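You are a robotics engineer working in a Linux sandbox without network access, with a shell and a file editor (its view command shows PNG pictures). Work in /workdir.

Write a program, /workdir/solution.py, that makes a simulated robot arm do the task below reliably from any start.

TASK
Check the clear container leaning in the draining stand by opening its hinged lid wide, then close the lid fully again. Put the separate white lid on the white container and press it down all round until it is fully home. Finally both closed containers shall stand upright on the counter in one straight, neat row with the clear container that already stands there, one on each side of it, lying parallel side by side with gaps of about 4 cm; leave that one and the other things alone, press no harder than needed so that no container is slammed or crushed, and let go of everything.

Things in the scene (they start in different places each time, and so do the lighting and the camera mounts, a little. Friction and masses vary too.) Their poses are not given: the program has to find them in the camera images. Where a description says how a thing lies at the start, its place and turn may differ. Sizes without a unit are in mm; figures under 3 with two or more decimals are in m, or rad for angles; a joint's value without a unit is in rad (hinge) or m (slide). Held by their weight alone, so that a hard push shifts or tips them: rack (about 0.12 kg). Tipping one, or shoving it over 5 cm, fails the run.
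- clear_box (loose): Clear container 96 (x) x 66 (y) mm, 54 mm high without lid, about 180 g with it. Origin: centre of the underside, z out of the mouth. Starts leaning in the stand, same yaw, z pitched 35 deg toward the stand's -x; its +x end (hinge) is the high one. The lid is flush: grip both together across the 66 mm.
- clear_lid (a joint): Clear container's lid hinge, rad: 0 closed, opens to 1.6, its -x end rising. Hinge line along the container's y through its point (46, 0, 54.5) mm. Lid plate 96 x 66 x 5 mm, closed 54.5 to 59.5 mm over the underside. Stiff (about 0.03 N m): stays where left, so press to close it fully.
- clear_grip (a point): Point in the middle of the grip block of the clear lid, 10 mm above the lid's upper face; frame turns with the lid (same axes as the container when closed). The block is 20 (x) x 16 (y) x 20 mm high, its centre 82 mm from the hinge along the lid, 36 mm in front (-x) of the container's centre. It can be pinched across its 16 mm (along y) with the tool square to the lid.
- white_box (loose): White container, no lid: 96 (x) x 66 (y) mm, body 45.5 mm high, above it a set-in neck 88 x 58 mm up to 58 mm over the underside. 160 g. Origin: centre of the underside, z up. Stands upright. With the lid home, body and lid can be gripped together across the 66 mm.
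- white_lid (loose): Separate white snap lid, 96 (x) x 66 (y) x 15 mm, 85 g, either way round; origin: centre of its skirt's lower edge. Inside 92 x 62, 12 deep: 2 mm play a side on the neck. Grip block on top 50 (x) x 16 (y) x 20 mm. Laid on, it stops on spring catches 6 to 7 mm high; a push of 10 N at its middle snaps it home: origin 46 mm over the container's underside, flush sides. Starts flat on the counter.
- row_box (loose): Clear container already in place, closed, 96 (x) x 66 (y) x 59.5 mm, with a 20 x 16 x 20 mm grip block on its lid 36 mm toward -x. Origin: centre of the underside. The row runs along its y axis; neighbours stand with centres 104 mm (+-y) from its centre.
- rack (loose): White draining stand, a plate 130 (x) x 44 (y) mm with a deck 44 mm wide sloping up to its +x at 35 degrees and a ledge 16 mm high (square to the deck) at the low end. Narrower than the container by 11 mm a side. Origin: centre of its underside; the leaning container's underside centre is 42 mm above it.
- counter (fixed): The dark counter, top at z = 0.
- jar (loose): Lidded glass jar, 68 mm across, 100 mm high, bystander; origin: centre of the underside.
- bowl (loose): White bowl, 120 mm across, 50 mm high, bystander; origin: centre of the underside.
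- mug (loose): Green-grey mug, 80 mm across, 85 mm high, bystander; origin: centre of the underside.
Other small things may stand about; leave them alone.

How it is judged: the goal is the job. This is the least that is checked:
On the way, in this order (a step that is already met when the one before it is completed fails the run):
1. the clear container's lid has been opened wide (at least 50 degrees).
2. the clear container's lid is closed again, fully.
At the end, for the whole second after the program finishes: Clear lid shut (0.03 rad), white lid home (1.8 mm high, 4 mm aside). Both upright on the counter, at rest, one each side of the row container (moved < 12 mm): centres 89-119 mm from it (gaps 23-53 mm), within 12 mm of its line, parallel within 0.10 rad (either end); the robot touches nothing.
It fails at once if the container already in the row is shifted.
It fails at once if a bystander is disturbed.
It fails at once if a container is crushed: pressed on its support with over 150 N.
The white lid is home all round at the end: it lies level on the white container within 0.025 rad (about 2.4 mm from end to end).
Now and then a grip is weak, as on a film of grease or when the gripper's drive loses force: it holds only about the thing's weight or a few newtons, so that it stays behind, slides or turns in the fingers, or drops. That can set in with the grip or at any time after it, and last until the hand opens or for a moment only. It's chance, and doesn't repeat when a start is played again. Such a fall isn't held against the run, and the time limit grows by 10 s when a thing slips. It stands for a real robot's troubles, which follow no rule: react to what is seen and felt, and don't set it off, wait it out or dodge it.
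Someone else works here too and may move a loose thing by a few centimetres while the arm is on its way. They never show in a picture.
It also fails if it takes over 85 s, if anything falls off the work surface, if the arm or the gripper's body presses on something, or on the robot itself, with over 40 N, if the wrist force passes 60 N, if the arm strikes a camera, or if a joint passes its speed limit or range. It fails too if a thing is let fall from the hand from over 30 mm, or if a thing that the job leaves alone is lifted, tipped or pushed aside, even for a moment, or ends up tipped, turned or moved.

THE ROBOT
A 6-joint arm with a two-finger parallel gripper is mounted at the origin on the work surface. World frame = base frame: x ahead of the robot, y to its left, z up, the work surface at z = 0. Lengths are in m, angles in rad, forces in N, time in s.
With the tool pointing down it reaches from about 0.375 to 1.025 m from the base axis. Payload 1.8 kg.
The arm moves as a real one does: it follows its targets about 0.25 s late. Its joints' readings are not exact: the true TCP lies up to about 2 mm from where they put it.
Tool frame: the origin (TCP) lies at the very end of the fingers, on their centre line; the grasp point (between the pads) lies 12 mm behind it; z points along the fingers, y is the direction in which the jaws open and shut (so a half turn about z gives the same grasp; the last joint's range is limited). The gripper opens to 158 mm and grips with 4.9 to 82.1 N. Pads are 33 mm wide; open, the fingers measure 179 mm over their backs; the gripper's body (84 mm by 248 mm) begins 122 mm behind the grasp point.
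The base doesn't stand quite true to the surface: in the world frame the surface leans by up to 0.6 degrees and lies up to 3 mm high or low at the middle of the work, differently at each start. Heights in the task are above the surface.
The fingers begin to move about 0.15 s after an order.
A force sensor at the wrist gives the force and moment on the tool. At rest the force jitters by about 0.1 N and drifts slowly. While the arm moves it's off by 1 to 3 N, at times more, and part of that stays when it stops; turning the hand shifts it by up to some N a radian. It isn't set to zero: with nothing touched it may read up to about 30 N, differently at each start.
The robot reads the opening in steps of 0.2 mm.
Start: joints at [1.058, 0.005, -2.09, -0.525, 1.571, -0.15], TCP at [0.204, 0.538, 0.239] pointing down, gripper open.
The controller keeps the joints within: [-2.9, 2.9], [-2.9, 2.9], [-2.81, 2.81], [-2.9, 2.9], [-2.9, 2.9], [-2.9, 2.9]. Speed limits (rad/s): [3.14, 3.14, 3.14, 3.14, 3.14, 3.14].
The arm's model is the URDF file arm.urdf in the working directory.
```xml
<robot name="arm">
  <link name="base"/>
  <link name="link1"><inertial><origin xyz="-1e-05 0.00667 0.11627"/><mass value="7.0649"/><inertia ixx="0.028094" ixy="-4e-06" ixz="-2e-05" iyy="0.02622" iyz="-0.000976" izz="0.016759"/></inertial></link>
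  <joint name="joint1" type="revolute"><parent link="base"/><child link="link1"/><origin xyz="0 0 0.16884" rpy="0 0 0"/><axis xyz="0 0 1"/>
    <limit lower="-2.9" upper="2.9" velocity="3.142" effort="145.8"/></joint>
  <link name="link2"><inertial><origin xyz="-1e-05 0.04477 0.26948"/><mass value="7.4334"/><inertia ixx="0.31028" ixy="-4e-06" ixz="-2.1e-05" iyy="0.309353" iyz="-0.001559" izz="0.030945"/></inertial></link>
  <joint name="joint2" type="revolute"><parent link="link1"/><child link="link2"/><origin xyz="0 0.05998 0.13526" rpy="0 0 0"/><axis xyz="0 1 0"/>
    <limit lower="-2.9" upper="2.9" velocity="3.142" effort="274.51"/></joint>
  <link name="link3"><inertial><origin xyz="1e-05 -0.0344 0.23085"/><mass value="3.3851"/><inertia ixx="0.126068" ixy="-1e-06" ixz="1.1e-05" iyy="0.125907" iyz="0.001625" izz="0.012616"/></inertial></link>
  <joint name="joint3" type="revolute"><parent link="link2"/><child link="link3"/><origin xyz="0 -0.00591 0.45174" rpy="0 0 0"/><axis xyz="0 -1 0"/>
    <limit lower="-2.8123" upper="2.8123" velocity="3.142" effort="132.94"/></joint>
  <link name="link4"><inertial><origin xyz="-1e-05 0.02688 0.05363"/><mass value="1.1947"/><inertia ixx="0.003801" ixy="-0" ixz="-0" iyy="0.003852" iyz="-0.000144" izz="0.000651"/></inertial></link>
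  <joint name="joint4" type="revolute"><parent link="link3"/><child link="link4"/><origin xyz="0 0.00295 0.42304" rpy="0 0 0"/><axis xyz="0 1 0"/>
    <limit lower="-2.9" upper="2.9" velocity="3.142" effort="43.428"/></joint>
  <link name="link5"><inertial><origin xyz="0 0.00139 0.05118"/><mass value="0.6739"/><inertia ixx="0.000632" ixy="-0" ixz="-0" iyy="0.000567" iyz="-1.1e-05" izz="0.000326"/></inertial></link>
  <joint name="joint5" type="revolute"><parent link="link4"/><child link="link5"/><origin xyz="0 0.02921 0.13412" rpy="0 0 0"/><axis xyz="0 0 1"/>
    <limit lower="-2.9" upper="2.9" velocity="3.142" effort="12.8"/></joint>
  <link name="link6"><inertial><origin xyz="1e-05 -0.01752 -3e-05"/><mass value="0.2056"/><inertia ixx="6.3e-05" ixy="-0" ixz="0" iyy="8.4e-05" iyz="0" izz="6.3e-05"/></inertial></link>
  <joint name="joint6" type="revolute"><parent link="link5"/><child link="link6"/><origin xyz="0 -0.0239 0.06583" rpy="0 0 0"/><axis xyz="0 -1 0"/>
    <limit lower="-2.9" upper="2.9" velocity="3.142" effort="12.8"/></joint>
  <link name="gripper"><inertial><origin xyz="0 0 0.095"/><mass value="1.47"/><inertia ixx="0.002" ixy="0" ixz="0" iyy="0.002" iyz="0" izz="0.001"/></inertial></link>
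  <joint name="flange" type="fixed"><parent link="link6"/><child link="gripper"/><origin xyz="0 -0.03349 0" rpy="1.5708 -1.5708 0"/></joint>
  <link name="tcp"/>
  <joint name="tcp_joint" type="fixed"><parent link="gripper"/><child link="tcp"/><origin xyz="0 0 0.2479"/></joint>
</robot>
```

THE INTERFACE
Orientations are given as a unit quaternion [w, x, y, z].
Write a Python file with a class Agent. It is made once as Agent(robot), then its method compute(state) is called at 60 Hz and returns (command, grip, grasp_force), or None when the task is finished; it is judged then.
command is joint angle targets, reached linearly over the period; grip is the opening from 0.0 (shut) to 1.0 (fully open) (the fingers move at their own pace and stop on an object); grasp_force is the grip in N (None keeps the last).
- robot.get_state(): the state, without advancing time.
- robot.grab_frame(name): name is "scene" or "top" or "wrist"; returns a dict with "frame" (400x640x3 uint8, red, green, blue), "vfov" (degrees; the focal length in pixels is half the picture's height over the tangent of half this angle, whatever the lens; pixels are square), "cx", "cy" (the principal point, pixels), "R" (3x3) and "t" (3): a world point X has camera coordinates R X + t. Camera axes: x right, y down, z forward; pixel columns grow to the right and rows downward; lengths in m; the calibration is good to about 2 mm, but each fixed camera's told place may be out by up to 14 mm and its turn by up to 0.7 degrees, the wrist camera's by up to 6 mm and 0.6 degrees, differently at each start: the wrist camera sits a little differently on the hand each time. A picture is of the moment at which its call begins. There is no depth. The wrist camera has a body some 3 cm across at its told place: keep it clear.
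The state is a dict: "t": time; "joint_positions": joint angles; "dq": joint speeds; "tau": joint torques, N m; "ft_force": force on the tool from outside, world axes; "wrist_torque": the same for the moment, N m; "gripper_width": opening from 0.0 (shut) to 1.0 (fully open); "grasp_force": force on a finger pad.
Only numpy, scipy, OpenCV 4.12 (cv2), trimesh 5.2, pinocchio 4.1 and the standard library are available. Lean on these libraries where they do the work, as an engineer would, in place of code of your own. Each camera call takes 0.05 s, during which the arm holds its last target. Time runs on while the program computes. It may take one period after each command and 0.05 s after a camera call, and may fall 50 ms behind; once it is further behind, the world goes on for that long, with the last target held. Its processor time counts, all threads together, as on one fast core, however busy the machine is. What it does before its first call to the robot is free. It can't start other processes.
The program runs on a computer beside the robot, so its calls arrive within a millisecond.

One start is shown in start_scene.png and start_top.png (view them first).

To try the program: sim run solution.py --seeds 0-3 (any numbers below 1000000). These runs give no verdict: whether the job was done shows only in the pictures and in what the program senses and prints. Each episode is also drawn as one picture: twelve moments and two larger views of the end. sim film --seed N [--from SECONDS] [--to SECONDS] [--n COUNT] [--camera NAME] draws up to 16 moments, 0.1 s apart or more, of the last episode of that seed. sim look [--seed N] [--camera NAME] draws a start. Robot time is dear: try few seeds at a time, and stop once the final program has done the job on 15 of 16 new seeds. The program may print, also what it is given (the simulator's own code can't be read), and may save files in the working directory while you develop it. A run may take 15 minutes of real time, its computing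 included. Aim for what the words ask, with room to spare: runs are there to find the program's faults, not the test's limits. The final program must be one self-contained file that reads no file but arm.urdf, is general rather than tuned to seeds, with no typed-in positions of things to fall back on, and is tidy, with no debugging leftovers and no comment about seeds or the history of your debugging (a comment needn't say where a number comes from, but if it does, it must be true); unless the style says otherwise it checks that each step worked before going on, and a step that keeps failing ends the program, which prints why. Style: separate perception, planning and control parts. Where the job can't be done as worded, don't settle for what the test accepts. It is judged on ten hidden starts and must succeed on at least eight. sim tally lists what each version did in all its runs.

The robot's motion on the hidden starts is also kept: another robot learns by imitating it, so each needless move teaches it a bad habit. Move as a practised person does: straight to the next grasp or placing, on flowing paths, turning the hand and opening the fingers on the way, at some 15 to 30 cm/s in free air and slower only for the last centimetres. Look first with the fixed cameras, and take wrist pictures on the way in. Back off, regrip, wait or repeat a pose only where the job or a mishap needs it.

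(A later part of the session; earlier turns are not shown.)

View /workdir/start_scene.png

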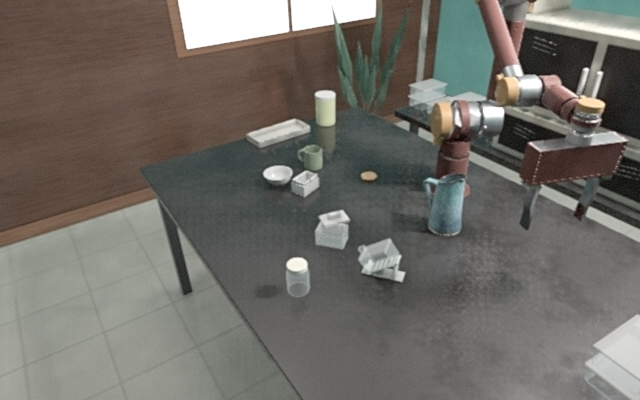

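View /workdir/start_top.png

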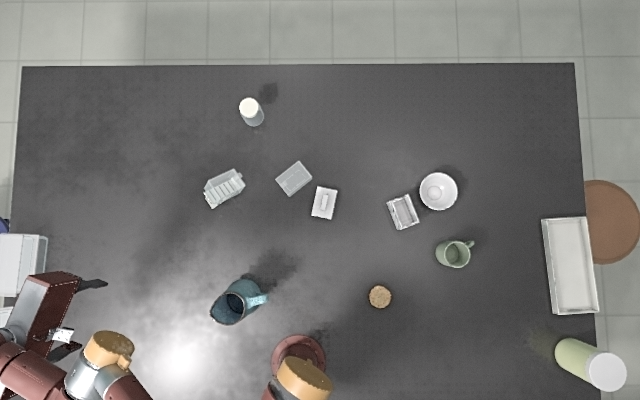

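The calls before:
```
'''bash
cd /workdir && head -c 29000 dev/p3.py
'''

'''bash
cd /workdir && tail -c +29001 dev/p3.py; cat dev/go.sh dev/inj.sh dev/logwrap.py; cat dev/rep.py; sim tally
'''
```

```text


# ======================================================================================
# Control
# ======================================================================================

DOWN = frame(roll=np.pi)
PERIOD = 1 / 60


def tool_pose(coords):
    """Tool pose from hand coordinates: x, y, z, yaw, pitch, roll (all angles zero: pointing down)."""
    return frame(coords[:3], *coords[3:]) @ DOWN


def hand_coords(pose, near_yaw=None):
    """Inverse of tool_pose. By default the yaw is the one in the middle of the wrist's range."""
    roll, pitch, yaw = pin.rpy.matrixToRpy(pose[:3, :3] @ DOWN[:3, :3])
    if near_yaw is None:
        near_yaw = np.arctan2(pose[1, 3], pose[0, 3]) - 0.15
    return np.r_[pose[:3, 3], near_yaw + wrap(yaw - near_yaw), pitch, roll]


def ease(u):
    u = np.clip(u, 0.0, 1.0)
    return u * u * (3 - 2 * u)


def unease(s):
    return 0.5 - np.sin(np.arcsin(1 - 2 * np.clip(s, 0.0, 1.0)) / 3)


class Drives:
    """Keeps the joints on their lagging reference in spite of friction.

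    A reversing joint falls behind by twice its slack. The drives make that up themselves only
    while all joints move slowly, so the correction here fades out at those times.
    """

    DELAY, SMOOTHING = 4, 0.095     # periods of dead time, and s of each of two first-order lags
    SLACK = np.array([1.0, 3.2, 3.0, 3.2, 1.0, 0.8]) * 1e-3
    SLOW = 0.25                     # rad/s

    def __init__(self, joints):
        self.sent = deque([joints] * self.DELAY)
        self.inner, self.expected = joints, joints
        self.side, self.correction = np.zeros(6), np.zeros(6)

    def advance(self, periods):
        """Run the lag model on; periods without a new command repeat the last one."""
        blend = 1 - np.exp(-PERIOD / self.SMOOTHING)
        for _ in range(periods):
            if len(self.sent) <= self.DELAY:
                self.sent.append(self.sent[-1])
            inner = self.inner + blend * (self.sent.popleft() - self.inner)
            self.expected = self.expected + blend * ((self.inner + inner) / 2 - self.expected)
            self.inner = inner

    def correct(self, target, measured):
        self.sent.append(target)
        speed = (target - self.inner) / (self.DELAY * PERIOD + self.SMOOTHING)
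        side = np.clip(self.side + speed * PERIOD / 0.001, -1, 1)
        before = self.correction
        self.correction = before + self.SLACK * (side - self.side)
        if np.abs(speed).max() > self.SLOW:
            self.correction += 4 * PERIOD * (self.expected - measured)
        else:
            self.correction *= 1 - 5 * PERIOD
        self.side, self.correction = side, np.clip(self.correction, -0.015, 0.015)
        return target + self.correction + 4 * (self.correction - before)


class Arm:
    """Turns overlapping strokes of the hand into joint targets, and holds the latest readings."""

    LEAD = 0.11         # s of velocity added to the target against the drives' lag
    MAX_SPEED = 2.6     # rad/s
    LIMITS = np.array([2.9, 2.9, 2.81, 2.9, 2.9, 2.9]) - 0.03

    def __init__(self):
        self.model = pin.buildModelFromUrdf("arm.urdf")
        self.data, self.tcp = self.model.createData(), self.model.getFrameId("tcp")
        self.strokes, self.drift, self.load = [], np.zeros(6), np.zeros(3)
        self.jaw_target, self.jaw_force = JAW_RANGE, 20.0
        self.state, self.clock, self.commanded_at = None, 0.0, 0.0

    def sense(self, state):
        if self.state is None:
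            self.joints = np.array(state["joint_positions"])
            self.base = hand_coords(self.forward(self.joints))
            self.force, self.drives = np.array(state["ft_force"]), Drives(self.joints)
        else:
            self.drives.advance(round((state["t"] - self.state["t"]) / PERIOD))
            step = min(state["t"] - self.state["t"], 0.07)
            self.clock += step
            self.base = self.base + self.drift * step
            self.force = (self.force + state["ft_force"]) / 2
        self.state = state
        self.tool = self.forward(np.array(state["joint_positions"]))
        self.opening = state["gripper_width"] * JAW_RANGE

    def forward(self, joints):
        pin.framesForwardKinematics(self.model, self.data, joints)
        return self.data.oMf[self.tcp].homogeneous

    def twist(self):
        """The tool's measured velocity, in its own axes."""
        joints = np.array(self.state["joint_positions"])
        return pin.computeFrameJacobian(self.model, self.data, joints, self.tcp, pin.LOCAL) @ self.state["dq"]

    def solve(self, pose, joints, iterations=6):
        """Joint angles near the given ones for a tool pose, and the error that remains."""
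        for _ in range(iterations):
            now = self.forward(joints)
            error = np.r_[(pose - now)[:3, 3], pin.log3(pose[:3, :3] @ now[:3, :3].T)]
            if np.abs(error).max() < 1e-5:
                break
            jacobian = pin.computeFrameJacobian(self.model, self.data, joints, self.tcp,
                                                pin.LOCAL_WORLD_ALIGNED)
            joints = joints + jacobian.T @ np.linalg.solve(jacobian @ jacobian.T + 1e-5 * np.eye(6), error)
        return joints, np.abs(error).max()

    def can_follow(self, *waypoints):
        """Whether the joints stay well within range on the way through some hand coordinates."""
        joints, start = self.joints, self.goal
        for end in waypoints:
            for coords in np.linspace(start, end, 7)[1:]:
                joints, error = self.solve(tool_pose(coords), joints)
                if error > 1e-3 or (np.abs(joints) > self.LIMITS - 0.06).any() or joints[4] < 0.4:
                    return False
            start = end
        return True

    # ---- strokes ----------------------------------------------------------------------

    def follow(self, path, duration, delay=0.0):
        """Add a stroke: path(u) is its displacement at the share u of its duration."""
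        self.strokes.append((self.clock + delay, duration, path))

    def shift(self, change, duration, delay=0.0):
        change = np.array(change, float)
        self.follow(lambda u: ease(u) * change, duration, delay)

    def planned(self, time):
        return self.base + sum(path(np.clip((time - start) / duration, 0.0, 1.0))
                               for start, duration, path in self.strokes)

    def velocity(self):
        return self.drift + (self.planned(self.clock + 0.01) - self.planned(self.clock - 0.01)) / 0.02

    @property
    def goal(self):
        return self.planned(np.inf)

    @property
    def time_left(self):
        return max([start + duration - self.clock for start, duration, _ in self.strokes] + [0.0])

    def brake(self, duration=0.25):
        """Drop all strokes and come smoothly to rest."""
        velocity, self.base = self.velocity(), self.planned(self.clock)
        self.strokes, self.drift = [], np.zeros(6)
        self.follow(lambda u: velocity * duration * (u - u * u / 2), duration)

    def flinch(self):
        """Drop all strokes and get off whatever the hand has run into."""
        self.base = hand_coords(self.tool, self.base[3]) + [0, 0, 0.004, 0, 0, 0]
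        self.strokes, self.drift = [], np.zeros(6)

    def command(self, ahead=0.0):
        if self.strokes and self.time_left == 0:
            self.base, self.strokes = self.goal, []
        coords = self.planned(self.clock + ahead) + self.LEAD * self.velocity()
        change = self.solve(tool_pose(coords), self.joints)[0] - self.joints
        allowed = self.MAX_SPEED * max(self.clock + ahead - self.commanded_at, 1 / 60)
        change *= min(1.0, allowed / max(np.abs(change).max(), 1e-9))
        self.joints, self.commanded_at = self.joints + change, self.clock + ahead
        target = self.drives.correct(self.joints, self.state["joint_positions"])
        return np.clip(target, -self.LIMITS, self.LIMITS), self.jaw_target / JAW_RANGE, self.jaw_force

    # ---- waiting and feeling (generators: one yield is one control period) ------------

    def wait(self, seconds):
        end = self.clock + seconds
        while self.clock < end:
            yield

    def finish(self, early=0.0):
        while self.time_left > early:
            yield

    def settle(self, tolerance, timeout=0.5):
        yield from self.finish()
        end = self.clock + timeout
        while np.linalg.norm(self.tool[:3, 3] - self.goal[:3]) > tolerance and self.clock < end:
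            yield

    def grip(self, force):
        """Close the jaws until they stop."""
        self.jaw_target, self.jaw_force = 0.0, force
        yield from self.wait(0.2)
        widths = []
        while len(widths) < 70 and (len(widths) < 5 or np.ptp(widths[-5:]) > 0.0003
                                    or self.state["grasp_force"] < 2 and len(widths) < 30):
            widths.append(self.opening)
            yield

    def open(self, opening):
        self.jaw_target = opening
        end = self.clock + 1.0
        while self.opening < opening - 0.003 and self.clock < end:
            yield

    def unload(self):
        """End a press: take the target back to the hand, and beyond by the arm's springiness."""
        self.shift(np.r_[self.tool[:3, 3] - self.goal[:3] + self.load * 0.00022, 0, 0, 0], 0.15)

    def release(self, direction, opening):
        """Take the load off after a press, then open without the fingertips dragging."""
        self.unload()
        yield from self.wait(0.2)
        self.jaw_target = self.opening + 0.006
        self.shift(np.r_[-0.004 * direction, 0, 0, 0], 0.25, 0.05)
        yield from self.wait(0.2)
        yield from self.open(opening)

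    def press(self, direction, force, travel, speed, bias=None, line=None):
        """Advance ever slower as the resistance nears a force. True once that force holds.

        The arm yields sideways under load, so the hand is steered back onto its line.
        """
        bias = self.force.copy() if bias is None else bias
        origin, held, end = self.goal[:3], 0, self.clock + 1.5 + travel / speed
        line = origin if line is None else line
        try:
            while held < 3 and (self.goal[:3] - origin) @ direction < travel and self.clock < end:
                felt, aside = (bias - self.force) @ direction, self.tool[:3, 3] - line
                aside -= direction * (aside @ direction)
                self.drift[:3] = (direction * speed * np.clip(1.15 - felt / force, -1.0, 1.0)
                                  - 5 * aside * (felt > 2.0))
                held = held + 1 if felt > force else 0
                yield
        finally:
            self.drift, self.load = np.zeros(6), self.force - bias
        return held >= 3


# ======================================================================================
# Planning: geometry
# ======================================================================================

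UP = np.array([0.0, 0.0, 1.0])
HALF_TURN = frame(yaw=np.pi)
CLEARANCE = 0.014
LEAST_ROOM = 0.002


def lattice(corners, step):
    """Points all over the bounding box of some corners, at most a step apart in x and y."""
    low, high = corners.min(0), corners.max(0)
    axes = [np.linspace(a, b, int((b - a) / step) + 2) for a, b in zip(low[:2], high[:2])]
    return np.array(list(product(*axes, (low[2], high[2]))))


def finger_points(opening, step=0.015):
    return lattice(cuboid(33, opening / MM + 21, (-30, 0)), step)


def distance_to(thing, points):
    """Lower bound of the level distance from points to a thing, negative above it."""
    hull = cv2.convexHull(apply(thing.pose, thing.shape.vertices)[:, :2].astype(np.float32))[:, 0]
    sides = np.roll(hull, -1, 0) - hull
    normals = sides[:, ::-1] * [1, -1] / (np.linalg.norm(sides, axis=1, keepdims=True) + 1e-9)
    return (points[..., :2] @ normals.T - (hull * normals).sum(1)).max(-1)


class Route:
    """Up, across and straight down, overlapping as much as the things on the way allow."""

    BODY = lattice(cuboid(84, 248, (-135, -134)), 0.045)

    def __init__(self, world, start, goal, opening):
        points = [finger_points(opening), self.BODY]
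        points += [apply(t.pose, lattice(t.shape.vertices, 0.02)) for t in world.present() if t.held]
        self.across = (goal - start) * [1, 1, 0, 1, 1, 1]
        distance, turn = np.linalg.norm(self.across[:2]), np.linalg.norm(self.across[3:])
        self.across_time = max(0.4 + distance / 0.23, 0.3 + turn / 1.2)

        shares = np.linspace(0, 1, 31)
        points = np.vstack(points)
        swept = np.array([apply(tool_pose(start + s * self.across), points) for s in ease(shares)])
        tops = np.full(swept.shape[:2], world.ground(goal)[2, 3])
        for thing in world.present():
            if not thing.held:
                near = distance_to(thing, swept) < CLEARANCE
                tops[near] = np.maximum(tops[near], thing.top())
        needed = start[2] + (tops + CLEARANCE - swept[..., 2]).max(1)
        if distance < 0.003 and turn < 0.03:
            needed = np.minimum(needed, start[2] - 0.012)
        peak = max(start[2], goal[2], needed.max() + 0.012)

        self.up, self.down = peak - start[2], peak - goal[2]
        self.up_time = 0.3 + self.up / 0.18 if self.up > 0 else 0.01
        self.down_time = 0.45 + self.down / 0.13
        passed = shares * self.across_time
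        reached = self.up_time * unease((needed - start[2]) / max(self.up, 1e-6))
        self.across_at = max(0.0, (reached - passed).max())
        sunk = self.down_time * unease((peak - needed) / max(self.down, 1e-6))
        self.down_at = max(self.up_time, self.across_at + (passed - sunk).max())
        self.low_at = self.down_at + sunk[-1]

    def start(self, arm):
        arm.shift([0, 0, self.up, 0, 0, 0], self.up_time)
        arm.shift(self.across, self.across_time, self.across_at)
        arm.shift([0, 0, -self.down, 0, 0, 0], self.down_time, self.down_at)


def row_place(world, side, ignore):
    """The place beside the row container, shifted a little if something is close, and its room."""
    offsets = np.mgrid[-8:9:2, -10:11:2].reshape(2, -1).T * MM
    centre = world.row.pose @ frame((0, side * ROW_PITCH, 0))
    outline = np.vstack([lattice(cuboid(96, 66, 0), 0.008), finger_points(0.076, 0.008)])
    points = apply(centre, outline[::2])[:, :2] + (offsets @ centre[:2, :2].T)[:, None]
    room = np.full(len(offsets), 0.1)
    for thing in world.present():
        if not thing.held and thing not in ignore and np.linalg.norm((thing.pose - centre)[:2, 3]) < 0.2:
            room = np.minimum(room, distance_to(thing, points).min(1))
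    k = np.argmin(np.linalg.norm(offsets, axis=1) + 3 * np.maximum(0.007 - room, 0))
    return world.ground(apply(centre, np.r_[offsets[k], 0]), heading(centre)), room[k]


def in_row(world, thing, side):
    """Whether a container stands upright and square at its place on one side of the row."""
    seen = inverse(world.row.pose) @ thing.pose
    return (abs(seen[0, 3]) < 0.0105 and abs(side * seen[1, 3] - ROW_PITCH) < 0.013
            and abs(wrap(heading(seen), np.pi)) < 0.06 and seen[2, 2] > 0.995)


def container_grasp(pose):
    """Tool pose in a container's frame and the width it grips, however the container lies."""
    up = pose[2, :3]
    turn, width = (0.0, 0.066) if abs(up[1]) < 0.7 else (np.pi / 2, 0.096)
    lean = np.arctan2(up @ frame(yaw=turn)[:3, 0], up[2])
    share = 0.0 if abs(lean) < LEAN + 0.15 else 0.5
    return frame((0, 0, 0.036), turn, share * lean) @ frame((0, 0, -0.004)) @ DOWN, width


# ======================================================================================
# Planning: the steps
# ======================================================================================

class Mishap(Exception):
    """A step went wrong in a way that another try may mend."""

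    def __init__(self, thing, what):
        super().__init__(f"the {thing.name} {what}")
        self.thing = thing


class Job:
    """The task as generators; every yield is one control period."""

    TRIES = 5
    OPEN_ANGLE = 1.2
    SNAP_FORCE = 15.0
    CLEAR_BLOCK = frame((-0.036, 0, 0.0635)) @ DOWN     # tool poses in the lids' frames
    WHITE_BLOCK = frame((0, 0, 0.019)) @ DOWN
    BLOCK_WIDTH, BLOCK_OPENING, BOX_OPENING = 0.016, 0.042, 0.090

    def __init__(self, robot, arm):
        self.robot, self.arm, self.world = robot, arm, World()
        self.width = None       # jaw opening to expect while something is gripped
        self.opened = False     # the clear lid has been seen wide open
        self.ahead = 0.0        # s by which the next command shall run ahead

    def run(self):
        world = self.world
        top, scene = self.picture("top"), self.picture("scene")
        world.calibrate_wrist(self.picture())
        world.survey(top, scene)
        yield
        yield from self.attempt(self.check_clear_lid)

        side, clear_first = self.choose_sides()
        sides = {world.box: -side, world.clear: side}
        if clear_first:
            yield from self.attempt(self.put_in_row, world.clear, side)
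        if not (yield from self.attempt(self.close_white)):
            yield from self.attempt(self.push_white_home)
        for _ in range(self.TRIES):
            for thing, side in sides.items():
                if not in_row(world, thing, side):
                    yield from self.attempt(self.put_in_row, thing, side)
            yield from self.withdraw_and_look()
            if world.lid_angle > 0:
                yield from self.attempt(self.check_clear_lid)
            elif all(in_row(world, thing, side) for thing, side in sides.items()):
                return
        raise Failure("the containers do not stay closed and in the row")

    def attempt(self, step, *arguments):
        for tries_left in reversed(range(self.TRIES)):
            try:
                return (yield from step(*arguments))
            except Mishap as mishap:
                print(f"{self.arm.state['t']:.1f} s: {mishap}")
                yield from self.recover(mishap.thing)
                if not tries_left:
                    raise Failure(f"{self.TRIES} tries failed, and in the last {mishap}") from None

    # ---- looking ----------------------------------------------------------------------

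    def picture(self, name="wrist"):
        self.arm.sense(self.robot.get_state())
        return View(name, self.robot.grab_frame(name), self.arm.tool, self.arm.opening, self.arm.twist())

    def look(self, target):
        """Update all that the wrist camera sees. Returns what World.observe says of the target."""
        self.ahead = 0.025      # centres the command that is held during the picture
        yield
        self.ahead = 0.0
        view, world, seen = self.picture(), self.world, None
        for thing in sorted(world.present(), key=lambda thing: not thing.held):
            if thing.held:
                world.observe_held(view, thing)
            elif thing is target:
                seen = world.observe(view, thing)
            elif world.observe(view, thing, wide=False) is False and thing is not world.stand:
                world.observe(view, thing)
        return seen

    def find(self, thing):
        """Search for a thing that was moved or has fallen, about where it was last known."""
        world, turns = self.world, np.arange(0, 2 * np.pi, np.pi / 18)
        best, found = world.GOOD, None
        for name in ("wrist", "scene", "top"):
            view = self.picture(name)
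            for rest, askew in world.possible_rests(thing):
                if best < 0.85 and (name == "wrist" or not askew):
                    fit, pose = world.search(view, thing, 0.11, turns, rest, askew)
                    merit = fit.support * (fit.share_seen > 0.35) - 0.07 * askew - 0.1 * (name != "wrist")
                    print('find', name, askew, round(float(merit), 2), round(fit.share_seen, 2), pose[:3, 3] * 1e3, pose[2, :3] * 100)
                    if merit > best:
                        best, found = merit, (view, thing, pose, None if askew else rest)
            if best > 0.7:
                break
        if found is None:
            raise Failure(f"the {thing.name} is lost, or lies so that it cannot be picked up")
        world.relocate(*found)

    # ---- moving -----------------------------------------------------------------------

    def watched(self, thing, motion, force_limit=12.0):
        """Run a motion, and break it off if the grip is lost or the hand runs into something."""
        arm, bias = self.arm, self.arm.force.copy()
        try:
            while True:
                next(motion)
                if self.width is not None and abs(arm.opening - self.width) > 0.004:
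                    lost = next((other for other in self.world.present() if other.held), thing)
                    raise Mishap(lost, "slipped out of the fingers")
                if np.linalg.norm(arm.force - bias) > force_limit:
                    arm.flinch()
                    raise Mishap(thing, "or something near it was in the way")
                yield
        except StopIteration as end:
            return end.value
        finally:
            motion.close()

    def either_way(self, pose, in_hand=np.eye(4)):
        """No turn or a half turn about a pose's z: the one the hand reaches with less turning."""
        options = [(hand_coords(pose @ turn @ inverse(in_hand)), turn) for turn in (np.eye(4), HALF_TURN)]
        for coords, turn in sorted(options, key=lambda option: abs(option[0][3] - self.arm.goal[3])):
            if self.arm.can_follow(coords):
                return turn
        raise Failure("a place is out of the arm's reach")

    def travel(self, aim, target, opening=None):
        """Go to the tool pose aim(), which is updated from pictures of the target on the way."""
        yield from self.watched(target, self._travel(aim, target, opening))

    def _travel(self, aim, target, opening):
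        arm = self.arm
        route, misses, looked = None, 0, arm.clock
        while route is None or arm.time_left > 0:
            if route is None:
                began, planned_for = arm.clock, hand_coords(aim())
                route = Route(self.world, arm.goal, planned_for, max(opening or 0, arm.opening))
                route.start(arm)
            if opening and arm.clock - began >= route.across_at:
                arm.jaw_target = opening
            until_low = began + route.low_at - arm.clock
            if arm.clock - looked < (0.3 if until_low < 0.9 else 0.55) or arm.time_left < 0.25:
                yield
                continue
            seen = yield from self.look(target)
            looked, misses = arm.clock, 0 if seen else misses + (seen is False)
            if misses > 1 and until_low < 0.4:
                raise Mishap(target, "is not where it was")
            goal = hand_coords(aim(), arm.goal[3])
            step, total = (np.linalg.norm((goal - old) * [1, 1, 1, 0.05, 0.05, 0.05])
                           for old in (arm.goal, planned_for))
            if total > 0.04 or (step > 0.007 and until_low < 0.35):
                arm.brake()
                route = None
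            else:
                arm.shift(goal - arm.goal, min(np.clip(until_low, 0.25, 0.8), max(arm.time_left, 0.15)))

    def take(self, thing, width, force):
        """Close the jaws and check the width they stop at."""
        yield from self.arm.settle(0.004)
        yield from self.arm.grip(force)
        self.width = width
        if abs(self.arm.opening - width) > 0.004:
            raise Mishap(thing, "was not gripped")

    def release(self, direction, opening):
        self.width = None
        yield from self.arm.release(direction, opening)

    def rise(self, height):
        lift = height + self.world.ground(self.arm.goal)[2, 3] - self.arm.goal[2]
        if lift > 0:
            self.arm.shift([0, 0, lift, 0, 0, 0], 0.3 + lift / 0.18)

    def recover(self, thing):
        """Get the hand clear, rise for a view and find the thing again."""
        arm, world = self.arm, self.world
        arm.brake()
        if thing.held:
            world.seat(thing, arm.tool @ thing.pose, np.eye(4), spread=0.05)
            end = arm.clock + 0.4
            while arm.opening > 0.008 and arm.clock < end:
                yield
            if arm.opening > 0.008:     # caught again by a narrower part: set it down first
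                yield from arm.press(-UP, 3.0, arm.goal[2] - 0.02, 0.03)
        if any(other.held for other in world.present()):
            self.rise(0.14)
            arm.shift(np.r_[-0.09 * arm.tool[:2, 0], 0, 0, 0, 0], 0.8, arm.time_left / 2)    # load out of view
        else:
            if self.width is not None and arm.opening > 0.008:
                yield from arm.open(arm.opening + 0.012)
            self.width = None
            self.rise(max(0.13, thing.top() + 0.03))
            yield from arm.finish(early=0.4)
            arm.jaw_target = max(arm.opening, self.BOX_OPENING + 0.02)
        yield from arm.settle(0.004)
        if thing is world.clear and world.stand.pose is None:
            world.loosen(thing, [0.003, 0.003, 0, 0, 0, 0.03])
            world.observe_hinge(self.picture())
            print('hinge now', world.lid_angle, world.dbg)
        self.find(thing)

    def withdraw_and_look(self):
        world = self.world
        self.rise(0.13)
        yield from self.arm.finish()
        view = self.picture()
        for thing in (world.row, world.box, world.clear):
            if world.observe(view, thing) is False and not any(
                    world.observe(self.picture(name), thing, wide=False) for name in ("top", "scene")):
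                self.find(thing)
        if world.lid_looks_open(view):
            world.observe_hinge(view)
        yield from self.arm.settle(0.002)

    # ---- the clear container's lid ----------------------------------------------------

    def swing(self, end):
        """Carry the clear lid about its hinge to an angle."""
        arm, box, start = self.arm, self.world.clear.pose, self.world.lid_angle
        origin = arm.goal
        grasp = inverse(box @ hinge_turn(start)) @ tool_pose(origin)
        arm.follow(lambda u: hand_coords(box @ hinge_turn(start + ease(u) * (end - start)) @ grasp,
                                         origin[3]) - origin, 0.5 + 1.1 * abs(end - start))
        yield from self.watched(self.world.clear, arm.finish(), 20.0)
        self.world.set_hinge(end)

    def check_clear_lid(self):
        """Open the lid wide, unless that has been done, and close it."""
        arm, world, clear = self.arm, self.world, self.world.clear
        widest = world.lid_angle if self.opened else self.OPEN_ANGLE
        for grasp in (self.CLEAR_BLOCK, self.CLEAR_BLOCK @ HALF_TURN):
            if arm.can_follow(*(hand_coords(clear.pose @ hinge_turn(a) @ grasp) for a in (0, widest))):
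                break
        else:
            raise Failure("the clear lid is out of the arm's reach")
        yield from self.travel(lambda: clear.pose @ hinge_turn(world.lid_angle) @ grasp, clear,
                               self.BLOCK_OPENING)
        yield from self.take(clear, self.BLOCK_WIDTH, 10)
        play = [0.002, 0.002, 0.0005, 0.005, 0.005, 0.02]     # the container may follow the hand

        if not self.opened:
            yield from self.swing(self.OPEN_ANGLE)
            yield from arm.wait(0.1)
            world.loosen(clear, play)
            support = world.hinge_support(self.picture(), (0.0, 0.4, 0.7, 0.85, 1.05, 1.15, 1.25))
            print('hinge', world.dbg)
            self.opened = support[:4].max() < max(support[4:].max(), 0.6)
        yield from self.swing(0.02)
        down = -clear.pose[:3, 2]
        shut = yield from self.watched(clear, arm.press(down, 2.5, 0.012, 0.01))
        world.set_hinge(0.0)
        yield from self.release(down, self.BOX_OPENING)

        world.loosen(clear, play)
        view = self.picture()
        world.observe(view, clear)
        if not self.opened:
            raise Mishap(clear, "did not open wide")
        if not shut or world.lid_looks_open(view):
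            raise Mishap(clear, "did not close")

    # ---- the white lid ----------------------------------------------------------------

    def close_white(self):
        """Lay the lid on and press it. Returns whether it was felt to go all the way home."""
        arm, world, lid, box = self.arm, self.world, self.world.lid, self.world.box
        if not lid.held:
            grasp = self.either_way(lid.pose, inverse(self.WHITE_BLOCK)) @ self.WHITE_BLOCK
            yield from self.travel(lambda: lid.pose @ grasp, lid, self.BLOCK_OPENING)
            yield from self.take(lid, self.BLOCK_WIDTH, 28)
            world.take(lid, arm.tool)

        above = frame((0, 0, 0.063)) @ self.either_way(box.pose, lid.pose)

        def aim():
            return box.pose @ above @ inverse(lid.pos
```

```text
e)

        def height():
            return (inverse(box.pose) @ arm.tool @ lid.pose)[2, 3]

        yield from self.travel(aim, box)
        world.loosen(box, [0.001, 0.001, 0, 0, 0, 0.005])      # this closest look counts most
        seen = yield from self.look(box)
        correction = hand_coords(aim(), arm.goal[3]) - arm.goal
        if seen is False or np.linalg.norm(correction[:2]) > 0.005:
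            raise Mishap(box, "is not under the lid")
        arm.shift(correction, 0.25)

        down, bias, line = -box.pose[:3, 2], arm.force.copy(), arm.goal[:3]
        yield from self.watched(box, arm.press(down, 4.0, 0.03, 0.016, bias), 35.0)
        laid = height()
        print('touch', seen, correction[:2] * 1e3, (inverse(box.pose) @ arm.tool @ lid.pose)[:3, 3] * 1e3)
        if laid > 0.0555:
            arm.unload()
            raise Mishap(box, "has the lid on its rim")
        firm = yield from self.watched(box, arm.press(down, self.SNAP_FORCE, 0.02, 0.012, bias, line), 35.0)
        home = firm and laid - height() > 0.003 and abs(height() - LID_HOME) < 0.003
        print('home', home, (inverse(box.pose) @ arm.tool @ lid.pose)[:3, 3] * 1e3)
        world.join_white()
        world.loosen(box, [0.003, 0.003, 0, 0, 0, 0.02])
        yield from self.release(down, self.BOX_OPENING if home else self.BLOCK_OPENING)
        world.observe(self.picture(), box)
        return home

    def push_white_home(self):
        """Press on the lid's block with the closed fingertips, which cannot slip, and gauge it."""
        arm, box = self.arm, self.world.box
        above = frame((0, 0, 0.093)) @ self.either_way(box.pose, DOWN) @ DOWN
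        arm.shift(hand_coords(box.pose @ above, arm.goal[3]) - arm.goal, 0.5)
        yield from arm.settle(0.003)
        yield from arm.grip(10)
        down = -box.pose[:3, 2]
        yield from arm.press(down, 1.4 * self.SNAP_FORCE, 0.025, 0.015)
        height = (inverse(box.pose) @ arm.tool)[2, 3] - 0.035
        print('pushed', height)
        arm.unload()
        arm.shift(np.r_[-0.008 * down, 0, 0, 0], 0.3)
        yield from arm.finish()
        if height > LID_HOME + 0.003:
            raise Mishap(box, "did not let the lid snap home")

    # ---- the row ----------------------------------------------------------------------

    def choose_sides(self):
        """The side for the clear container, and whether it can go there before the white one."""
        world, options = self.world, []
        movable = [world.row, world.clear, world.box, world.lid]
        for side in (1, -1):
            (own, room), (other, _) = (row_place(world, s, movable) for s in (side, -side))
            points = apply(own, lattice(cuboid(96, 66, 0), 0.01))
            free = min(distance_to(thing, points).min() for thing in (world.box, world.lid)) > 0.035
            way = (np.linalg.norm((own - world.clear.pose)[:2, 3])
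                   + np.linalg.norm((other - world.box.pose)[:2, 3]))
            options.append((not free or room < LEAST_ROOM, way, side))
        blocked, _, side = min(options)
        return side, not blocked

    def put_in_row(self, thing, side):
        arm, world = self.arm, self.world

        def place():
            pose, room = row_place(world, side, [world.row, thing])
            if room < LEAST_ROOM:
                raise Failure(f"something stands where the {thing.name} should go")
            return pose

        if not thing.held:
            place()
            grasp, width = container_grasp(thing.pose)
            grasp = grasp @ self.either_way(thing.pose @ grasp)
            yield from self.approach(thing, grasp, width + 0.024)
            yield from self.take(thing, width, 30)
            if thing is world.clear and world.stand.pose is None:
                world.leave_stand()
            world.take(thing, arm.tool)

        above = frame((0, 0, 0.004)) @ self.either_way(place(), thing.pose)
        yield from self.travel(lambda: place() @ above @ inverse(thing.pose), world.row)
        if not (yield from self.watched(thing, arm.press(-UP, 3.0, 0.025, 0.012), 20.0)):
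            raise Failure(f"the {thing.name} did not meet the counter")
        print('down', (inverse(world.row.pose) @ arm.tool @ thing.pose)[:3, 3] * 1e3)
        world.seat(thing, arm.tool @ thing.pose, np.eye(4), spread=0.002)
        opening, self.width = self.width + 0.012, None
        yield from arm.open(opening)

    def approach(self, thing, grasp, opening):
        """Bring the open fingers to a grasp, directly if they already stand either side of it."""
        arm, goal = self.arm, thing.pose @ grasp
        offset = inverse(goal) @ tool_pose(arm.goal)
        if (abs(offset[1, 3]) < 0.005 and np.linalg.norm(offset[:3, 3]) < 0.07
                and np.trace(offset) > 3.99 and arm.opening > opening - 0.005):
            arm.shift(hand_coords(goal, arm.goal[3]) - arm.goal, 0.7)
            yield from self.watched(thing, arm.finish())
        else:
            yield from self.travel(lambda: thing.pose @ grasp, thing, opening)


class Agent:
    def __init__(self, robot):
        self.robot, self.arm = robot, Arm()
        self.job = Job(robot, self.arm)
        self.steps = self.job.run()

    def compute(self, state):
        self.arm.sense(state)
        try:
            next(self.steps)
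        except StopIteration:
            return None
        except Failure as failure:
            print(f"Stopped: {failure}.")
            return None
        self.arm.sense(self.robot.get_state())
        return self.arm.command(self.job.ahead)
#!/bin/bash
cd /workdir; cat dev/p1.py dev/p2.py dev/p3.py > dev/S.py; cat dev/S.py dev/logwrap.py $2 > dev/run.py
[ -n "$1" ] && sim run dev/run.py --seeds $1 | tee dev/last.txt && python3 - <<'P'
import re,os
t=open('dev/last.txt').read()
for seed,tag in re.findall(r'seed (\d+): .*?LOG (\d+)',t,re.S):
    if os.path.exists(f'data/log_{tag}.pkl'): os.replace(f'data/log_{tag}.pkl',f'data/run{seed}.pkl')
P
sed "s/__PLAN__/$2/" dev/inj_tmpl.py > dev/inj.py; dev/go.sh $1 dev/inj.py | grep -v -E "LOG|drawn|hinge \[|ajar"

# ---- dev logging ----
import pickle as _pk, time as _tm, os as _os
np.set_printoptions(precision=1,suppress=True)
_Agent=Agent; _L=dict(ticks=[],pics=[],obs=[])
_obs=World.observe; _obh=World.observe_held
def _snapshot(w,view):
    return dict(mounts={k:v.copy() for k,v in w.mounts.items()},counter=w.counter.copy(),optics=w.optics.copy(),things=[(None if t.pose is None else t.pose.copy(),t.held,t.shape.solid,t.shape.clear,bool(t.shape.tops)) for t in w.things])
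def _wrapobs(f):
    def g(w,view,thing,*a,**k):
        before=thing.pose.copy(); w._last=None; r=f(w,view,thing,*a,**k)
        ft=w._last
        if r is not None or thing.held: _L['obs'].append((len(_L['pics'])-1,thing.name,thing.held,r,ft.support,ft.share_seen,ft.surprise,(thing.pose-before)[:3,3]*1e3,pin.log3(thing.pose[:3,:3]@before[:3,:3].T)*1e3))
        _L['pics'][-1]['world']=_snapshot(w,view)
        return r
    return g
World.observe=_wrapobs(_obs); World.observe_held=_wrapobs(_obh)
_meas=World.measure
def _m(w,*a,**k):
    r=_meas(w,*a,**k); w._last=r[0]; return r
World.measure=_m
class _R:
    def __init__(s,r): s.r=r
    def get_state(s): s.st=s.r.get_state(); return s.st
    def grab_frame(s,n):
        f=s.r.grab_frame(n); _L['pics'].append(dict(name=n,shot=f,st=s.st,tool=s.ag.arm.tool.copy(),world=_snapshot(s.ag.job.world,None))); return f
class Agent(_Agent):
    def __init__(s,robot):
        r=_R(robot); r.ag=s; super().__init__(r); s.tag=str(_tm.time_ns())[-9:]; s.n=0
    def dump(s):
        _pk.dump(_L,open(f'data/log_{s.tag}.pkl','wb'))
    def compute(s,st):
        if s.n==0: print('LOG',s.tag)
        s.n+=1
        try: r=super().compute(st)
        except BaseException:
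            s.dump(); raise
        g=s.steps; names=[]
        while g is not None and g.gi_frame is not None:
            names.append(g.gi_code.co_name); g=g.gi_yieldfrom if g.gi_code.co_name!='watched' else g.gi_frame.f_locals.get('motion')
        _L['ticks'].append((s.arm.state,s.arm.planned(s.arm.clock),s.arm.tool.copy(),s.arm.jaw_target,'/'.join(n for n in names[2:] if n!='watched'),s.arm.forward(s.arm.drives.expected),s.arm.drives.expected-st['joint_positions'],r))
        if s.n==1: s.f0=st['ft_force']; s.dumped=False
        if np.linalg.norm(st['ft_force']-s.f0)>33 and not s.dumped: s.dump(); s.dumped=True
        if r is None or st['t']>80: s.dump(); return None
        return r
import sys,pickle,os; sys.path.insert(0,'dev')
import S; from S import *; from viz import draw
np.set_printoptions(precision=1,suppress=True,linewidth=190)
L=pickle.load(open(f'data/run{sys.argv[1]}.pkl','rb')); mode=sys.argv[2]
def world(p):
    w=World(); d=p['world']; w.mounts=d['mounts']; w.counter=d['counter']; w.optics=d.get('optics',w.optics)
    for t,(pose,held,so,cl,cr) in zip(w.things,d['things']): t.pose,t.held,t.shape=pose,held,Shape(so,cl,cr)
    return w
A=Arm()
def view(p):
    A.state=p['st']; return View(p['name'],p['shot'],p['tool'],p['st']['gripper_width']*.158,A.twist())
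if mode=='obs':
    a,b=map(float,sys.argv[3:5]) if len(sys.argv)>3 else (0,99)
    for o in L['obs']:
        p=L['pics'][o[0]]
        if a<=p['st']['t']<=b and (o[1] not in('jar','mug','bowl','stand') or len(sys.argv)>5): print(o[0],'%.1f'%p['st']['t'],p['name'],o[1],'HELD'*o[2],o[3],'sup %.2f seen %.2f sur %.0f'%o[4:7],o[7],o[8])
if mode=='ticks':
    a,b,k=float(sys.argv[3]),float(sys.argv[4]),int(sys.argv[5]); T=[t for t in L['ticks'] if a<=t[0]['t']<=b]; f0=T[0][0]['ft_force']
    for st,pl,tool,jaw,name,ex,eq,r in T[::k]:
        h=hand_coords(tool,pl[3]); print('%.2f'%st['t'],h[:3]*1e3,'%.2f %.2f'%tuple(h[3:5]),'err',(tool-ex)[:3,3]*1e3,'F',st['ft_force']-f0,'w %.1f g %.1f'%(st['gripper_width']*158,st['grasp_force']),name)
if mode=='pics':
    ims=[]
    for i in map(int,sys.argv[3:]):
        p=L['pics'][i]; im=draw(S,world(p),view(p),2)
        if p["name"]=="wrist": im=cv2.resize(im,None,fx=.75,fy=.75,interpolation=cv2.INTER_AREA) if os.environ.get("FULL") else im[100:720,280:920]
        else: im=im[100:700,160:1120] if os.environ.get("FULL") else im[60:680,320:960]
        im=im.copy(); cv2.putText(im,'%d t=%.1f'%(i,p['st']['t']),(5,25),0,.8,(0,255,255),2); ims.append(im)
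    C=2 if os.environ.get("FULL") else 3
    while len(ims)%C: ims.append(0*ims[0])
    cv2.imwrite('pics/m.png',np.vstack([np.hstack(ims[k:k+C]) for k in range(0,len(ims),C)]))

if mode=='plot':
    T=L['ticks']; t=np.array([x[0]['t'] for x in T]); im=np.full((1200,1900,3),255,np.uint8); k=1880/t[-1]
    P=np.array([x[2][:3,3] for x in T]); v=np.linalg.norm(np.gradient(P,t,axis=0),axis=1); F=np.array([x[0]['ft_force'] for x in T]); F-=F[0]
    E=np.array([(x[2]-x[5])[:3,3] for x in T])*1e3
    def pl(y,y0,col): cv2.polylines(im,[np.c_[t*k,y0-y].astype(np.int32)],False,col,1,cv2.LINE_AA)
    cols=[(0,0,255),(0,160,0),(255,0,0)]
    for j in range(3): pl(E[:,j]*25,200,cols[j]); pl(F[:,j]*10,600,cols[j])
    for y in (150,200,250,600,500,1150,850): pl(0*t,y,(190,190,190))
    pl(v*1000,1150,(0,0,0)); pl(P[:,2]*1000,1150,(255,0,0)); pl(np.array([x[0]['gripper_width']*158 for x in T]),820,(200,0,200)); pl(np.array([x[0]['grasp_force'] for x in T])*2,820,(0,150,200))
    last=None
    for x in T:
        n=x[4].split('/')[1:2]
        if n!=last: cv2.line(im,(int(x[0]['t']*k),0),(int(x[0]['t']*k),1200),(220,220,220)); cv2.putText(im,''.join(n)[:6],(int(x[0]['t']*k),20+int(x[0]['t']*97)%40),0,.4,(0,0,0))
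        last=n
    for s in range(int(t[-1])): cv2.putText(im,str(s),(int(s*k),1190),0,.4,(0,0,0))
    cv2.imwrite('pics/m.png',im)

if mode=='replay':
    P=L['pics']; w=World(); V=[view(p) for p in P]; w.calibrate_wrist(V[2]); w.survey(V[0],V[1]); out=[]; done=set()
    for k in range(3,len(P)):
        if P[k]['name']!='wrist': continue
        ww=world(P[k])
        for t,u in zip(w.things,ww.things):
            if u.held or u.pose is None or (t is w.clear and P[k]['st']['t']>4.5) or t is w.stand or (t is w.box and w.lid.pose is None): done.add(t)
            if t in done: t.pose,t.held,t.shape=u.pose,u.held,u.shape
        for t in w.things[:4]:
            if t in done: continue
            f=w.measure(V[k],t)[0]; r=w.observe(V[k],t,wide=(t is not w.row))
            if r is not None: out.append((f.surprise,f.support)); 
            if r is not None and (len(sys.argv)>3 or f.surprise>15 or not r): print('   ',k,t.name,r,'%.2f %.2f %.0f'%(f.support,f.share_seen,f.surprise),f.shift*1e3)
    print(sys.argv[1],'median sur %.1f mean %.1f sup %.2f'%(np.median(out,0)[0],*np.mean(out,0)),'optics',w.optics*1e3,'mount',w.mounts['wrist'][:3,3]*1e3)
version 1, dev/grab.py: 2 runs, on seeds 0-1; peak wrist force 1 N, highest fall 0 mm, largest shift of a thing to be left alone 0 mm
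version 2, dev/grab.py: 58 runs, on seeds 2-59; peak wrist force 3 N, highest fall 0 mm, largest shift of a thing to be left alone 0 mm
version 3, dev/fly.py: 1 runs, on seeds 0; peak wrist force 3 N, highest fall 0 mm, largest shift of a thing to be left alone 0 mm
version 4, dev/run.py: 1 runs, on seeds 0; peak wrist force 17 N, highest fall 0 mm, largest shift of a thing to be left alone 0 mm
version 5, dev/run.py: 3 runs, on seeds 0-2; peak wrist force 61 N, highest fall 0 mm, largest shift of a thing to be left alone 0 mm
version 6, dev/run.py: 6 runs, on seeds 2-7; peak wrist force 18 N, highest fall 0 mm, largest shift of a thing to be left alone 0 mm
version 7, dev/run.py: 8 runs, on seeds 8-15; peak wrist force 23 N, highest fall 0 mm, largest shift of a thing to be left alone 0 mm
version 8, dev/run.py: 4 runs, on seeds 5,8,14-15; peak wrist force 19 N, highest fall 0 mm, largest shift of a thing to be left alone 0 mm
version 9, dev/run.py: 1 runs, on seeds 16; peak wrist force 19 N, highest fall 6 mm, largest shift of a thing to be left alone 0 mm
version 10, dev/run.py: 1 runs, on seeds 17; peak wrist force 20 N, highest fall 88 mm, largest shift of a thing to be left alone 0 mm
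version 11, dev/run.py: 2 runs, on seeds 18-19; peak wrist force 60 N, highest fall 53 mm, largest shift of a thing to be left alone 0 mm
version 12, dev/run.py: 2 runs, on seeds 20-21; peak wrist force 60 N, highest fall 69 mm, largest shift of a thing to be left alone 11 mm
The program as it stands hasn't run.
```

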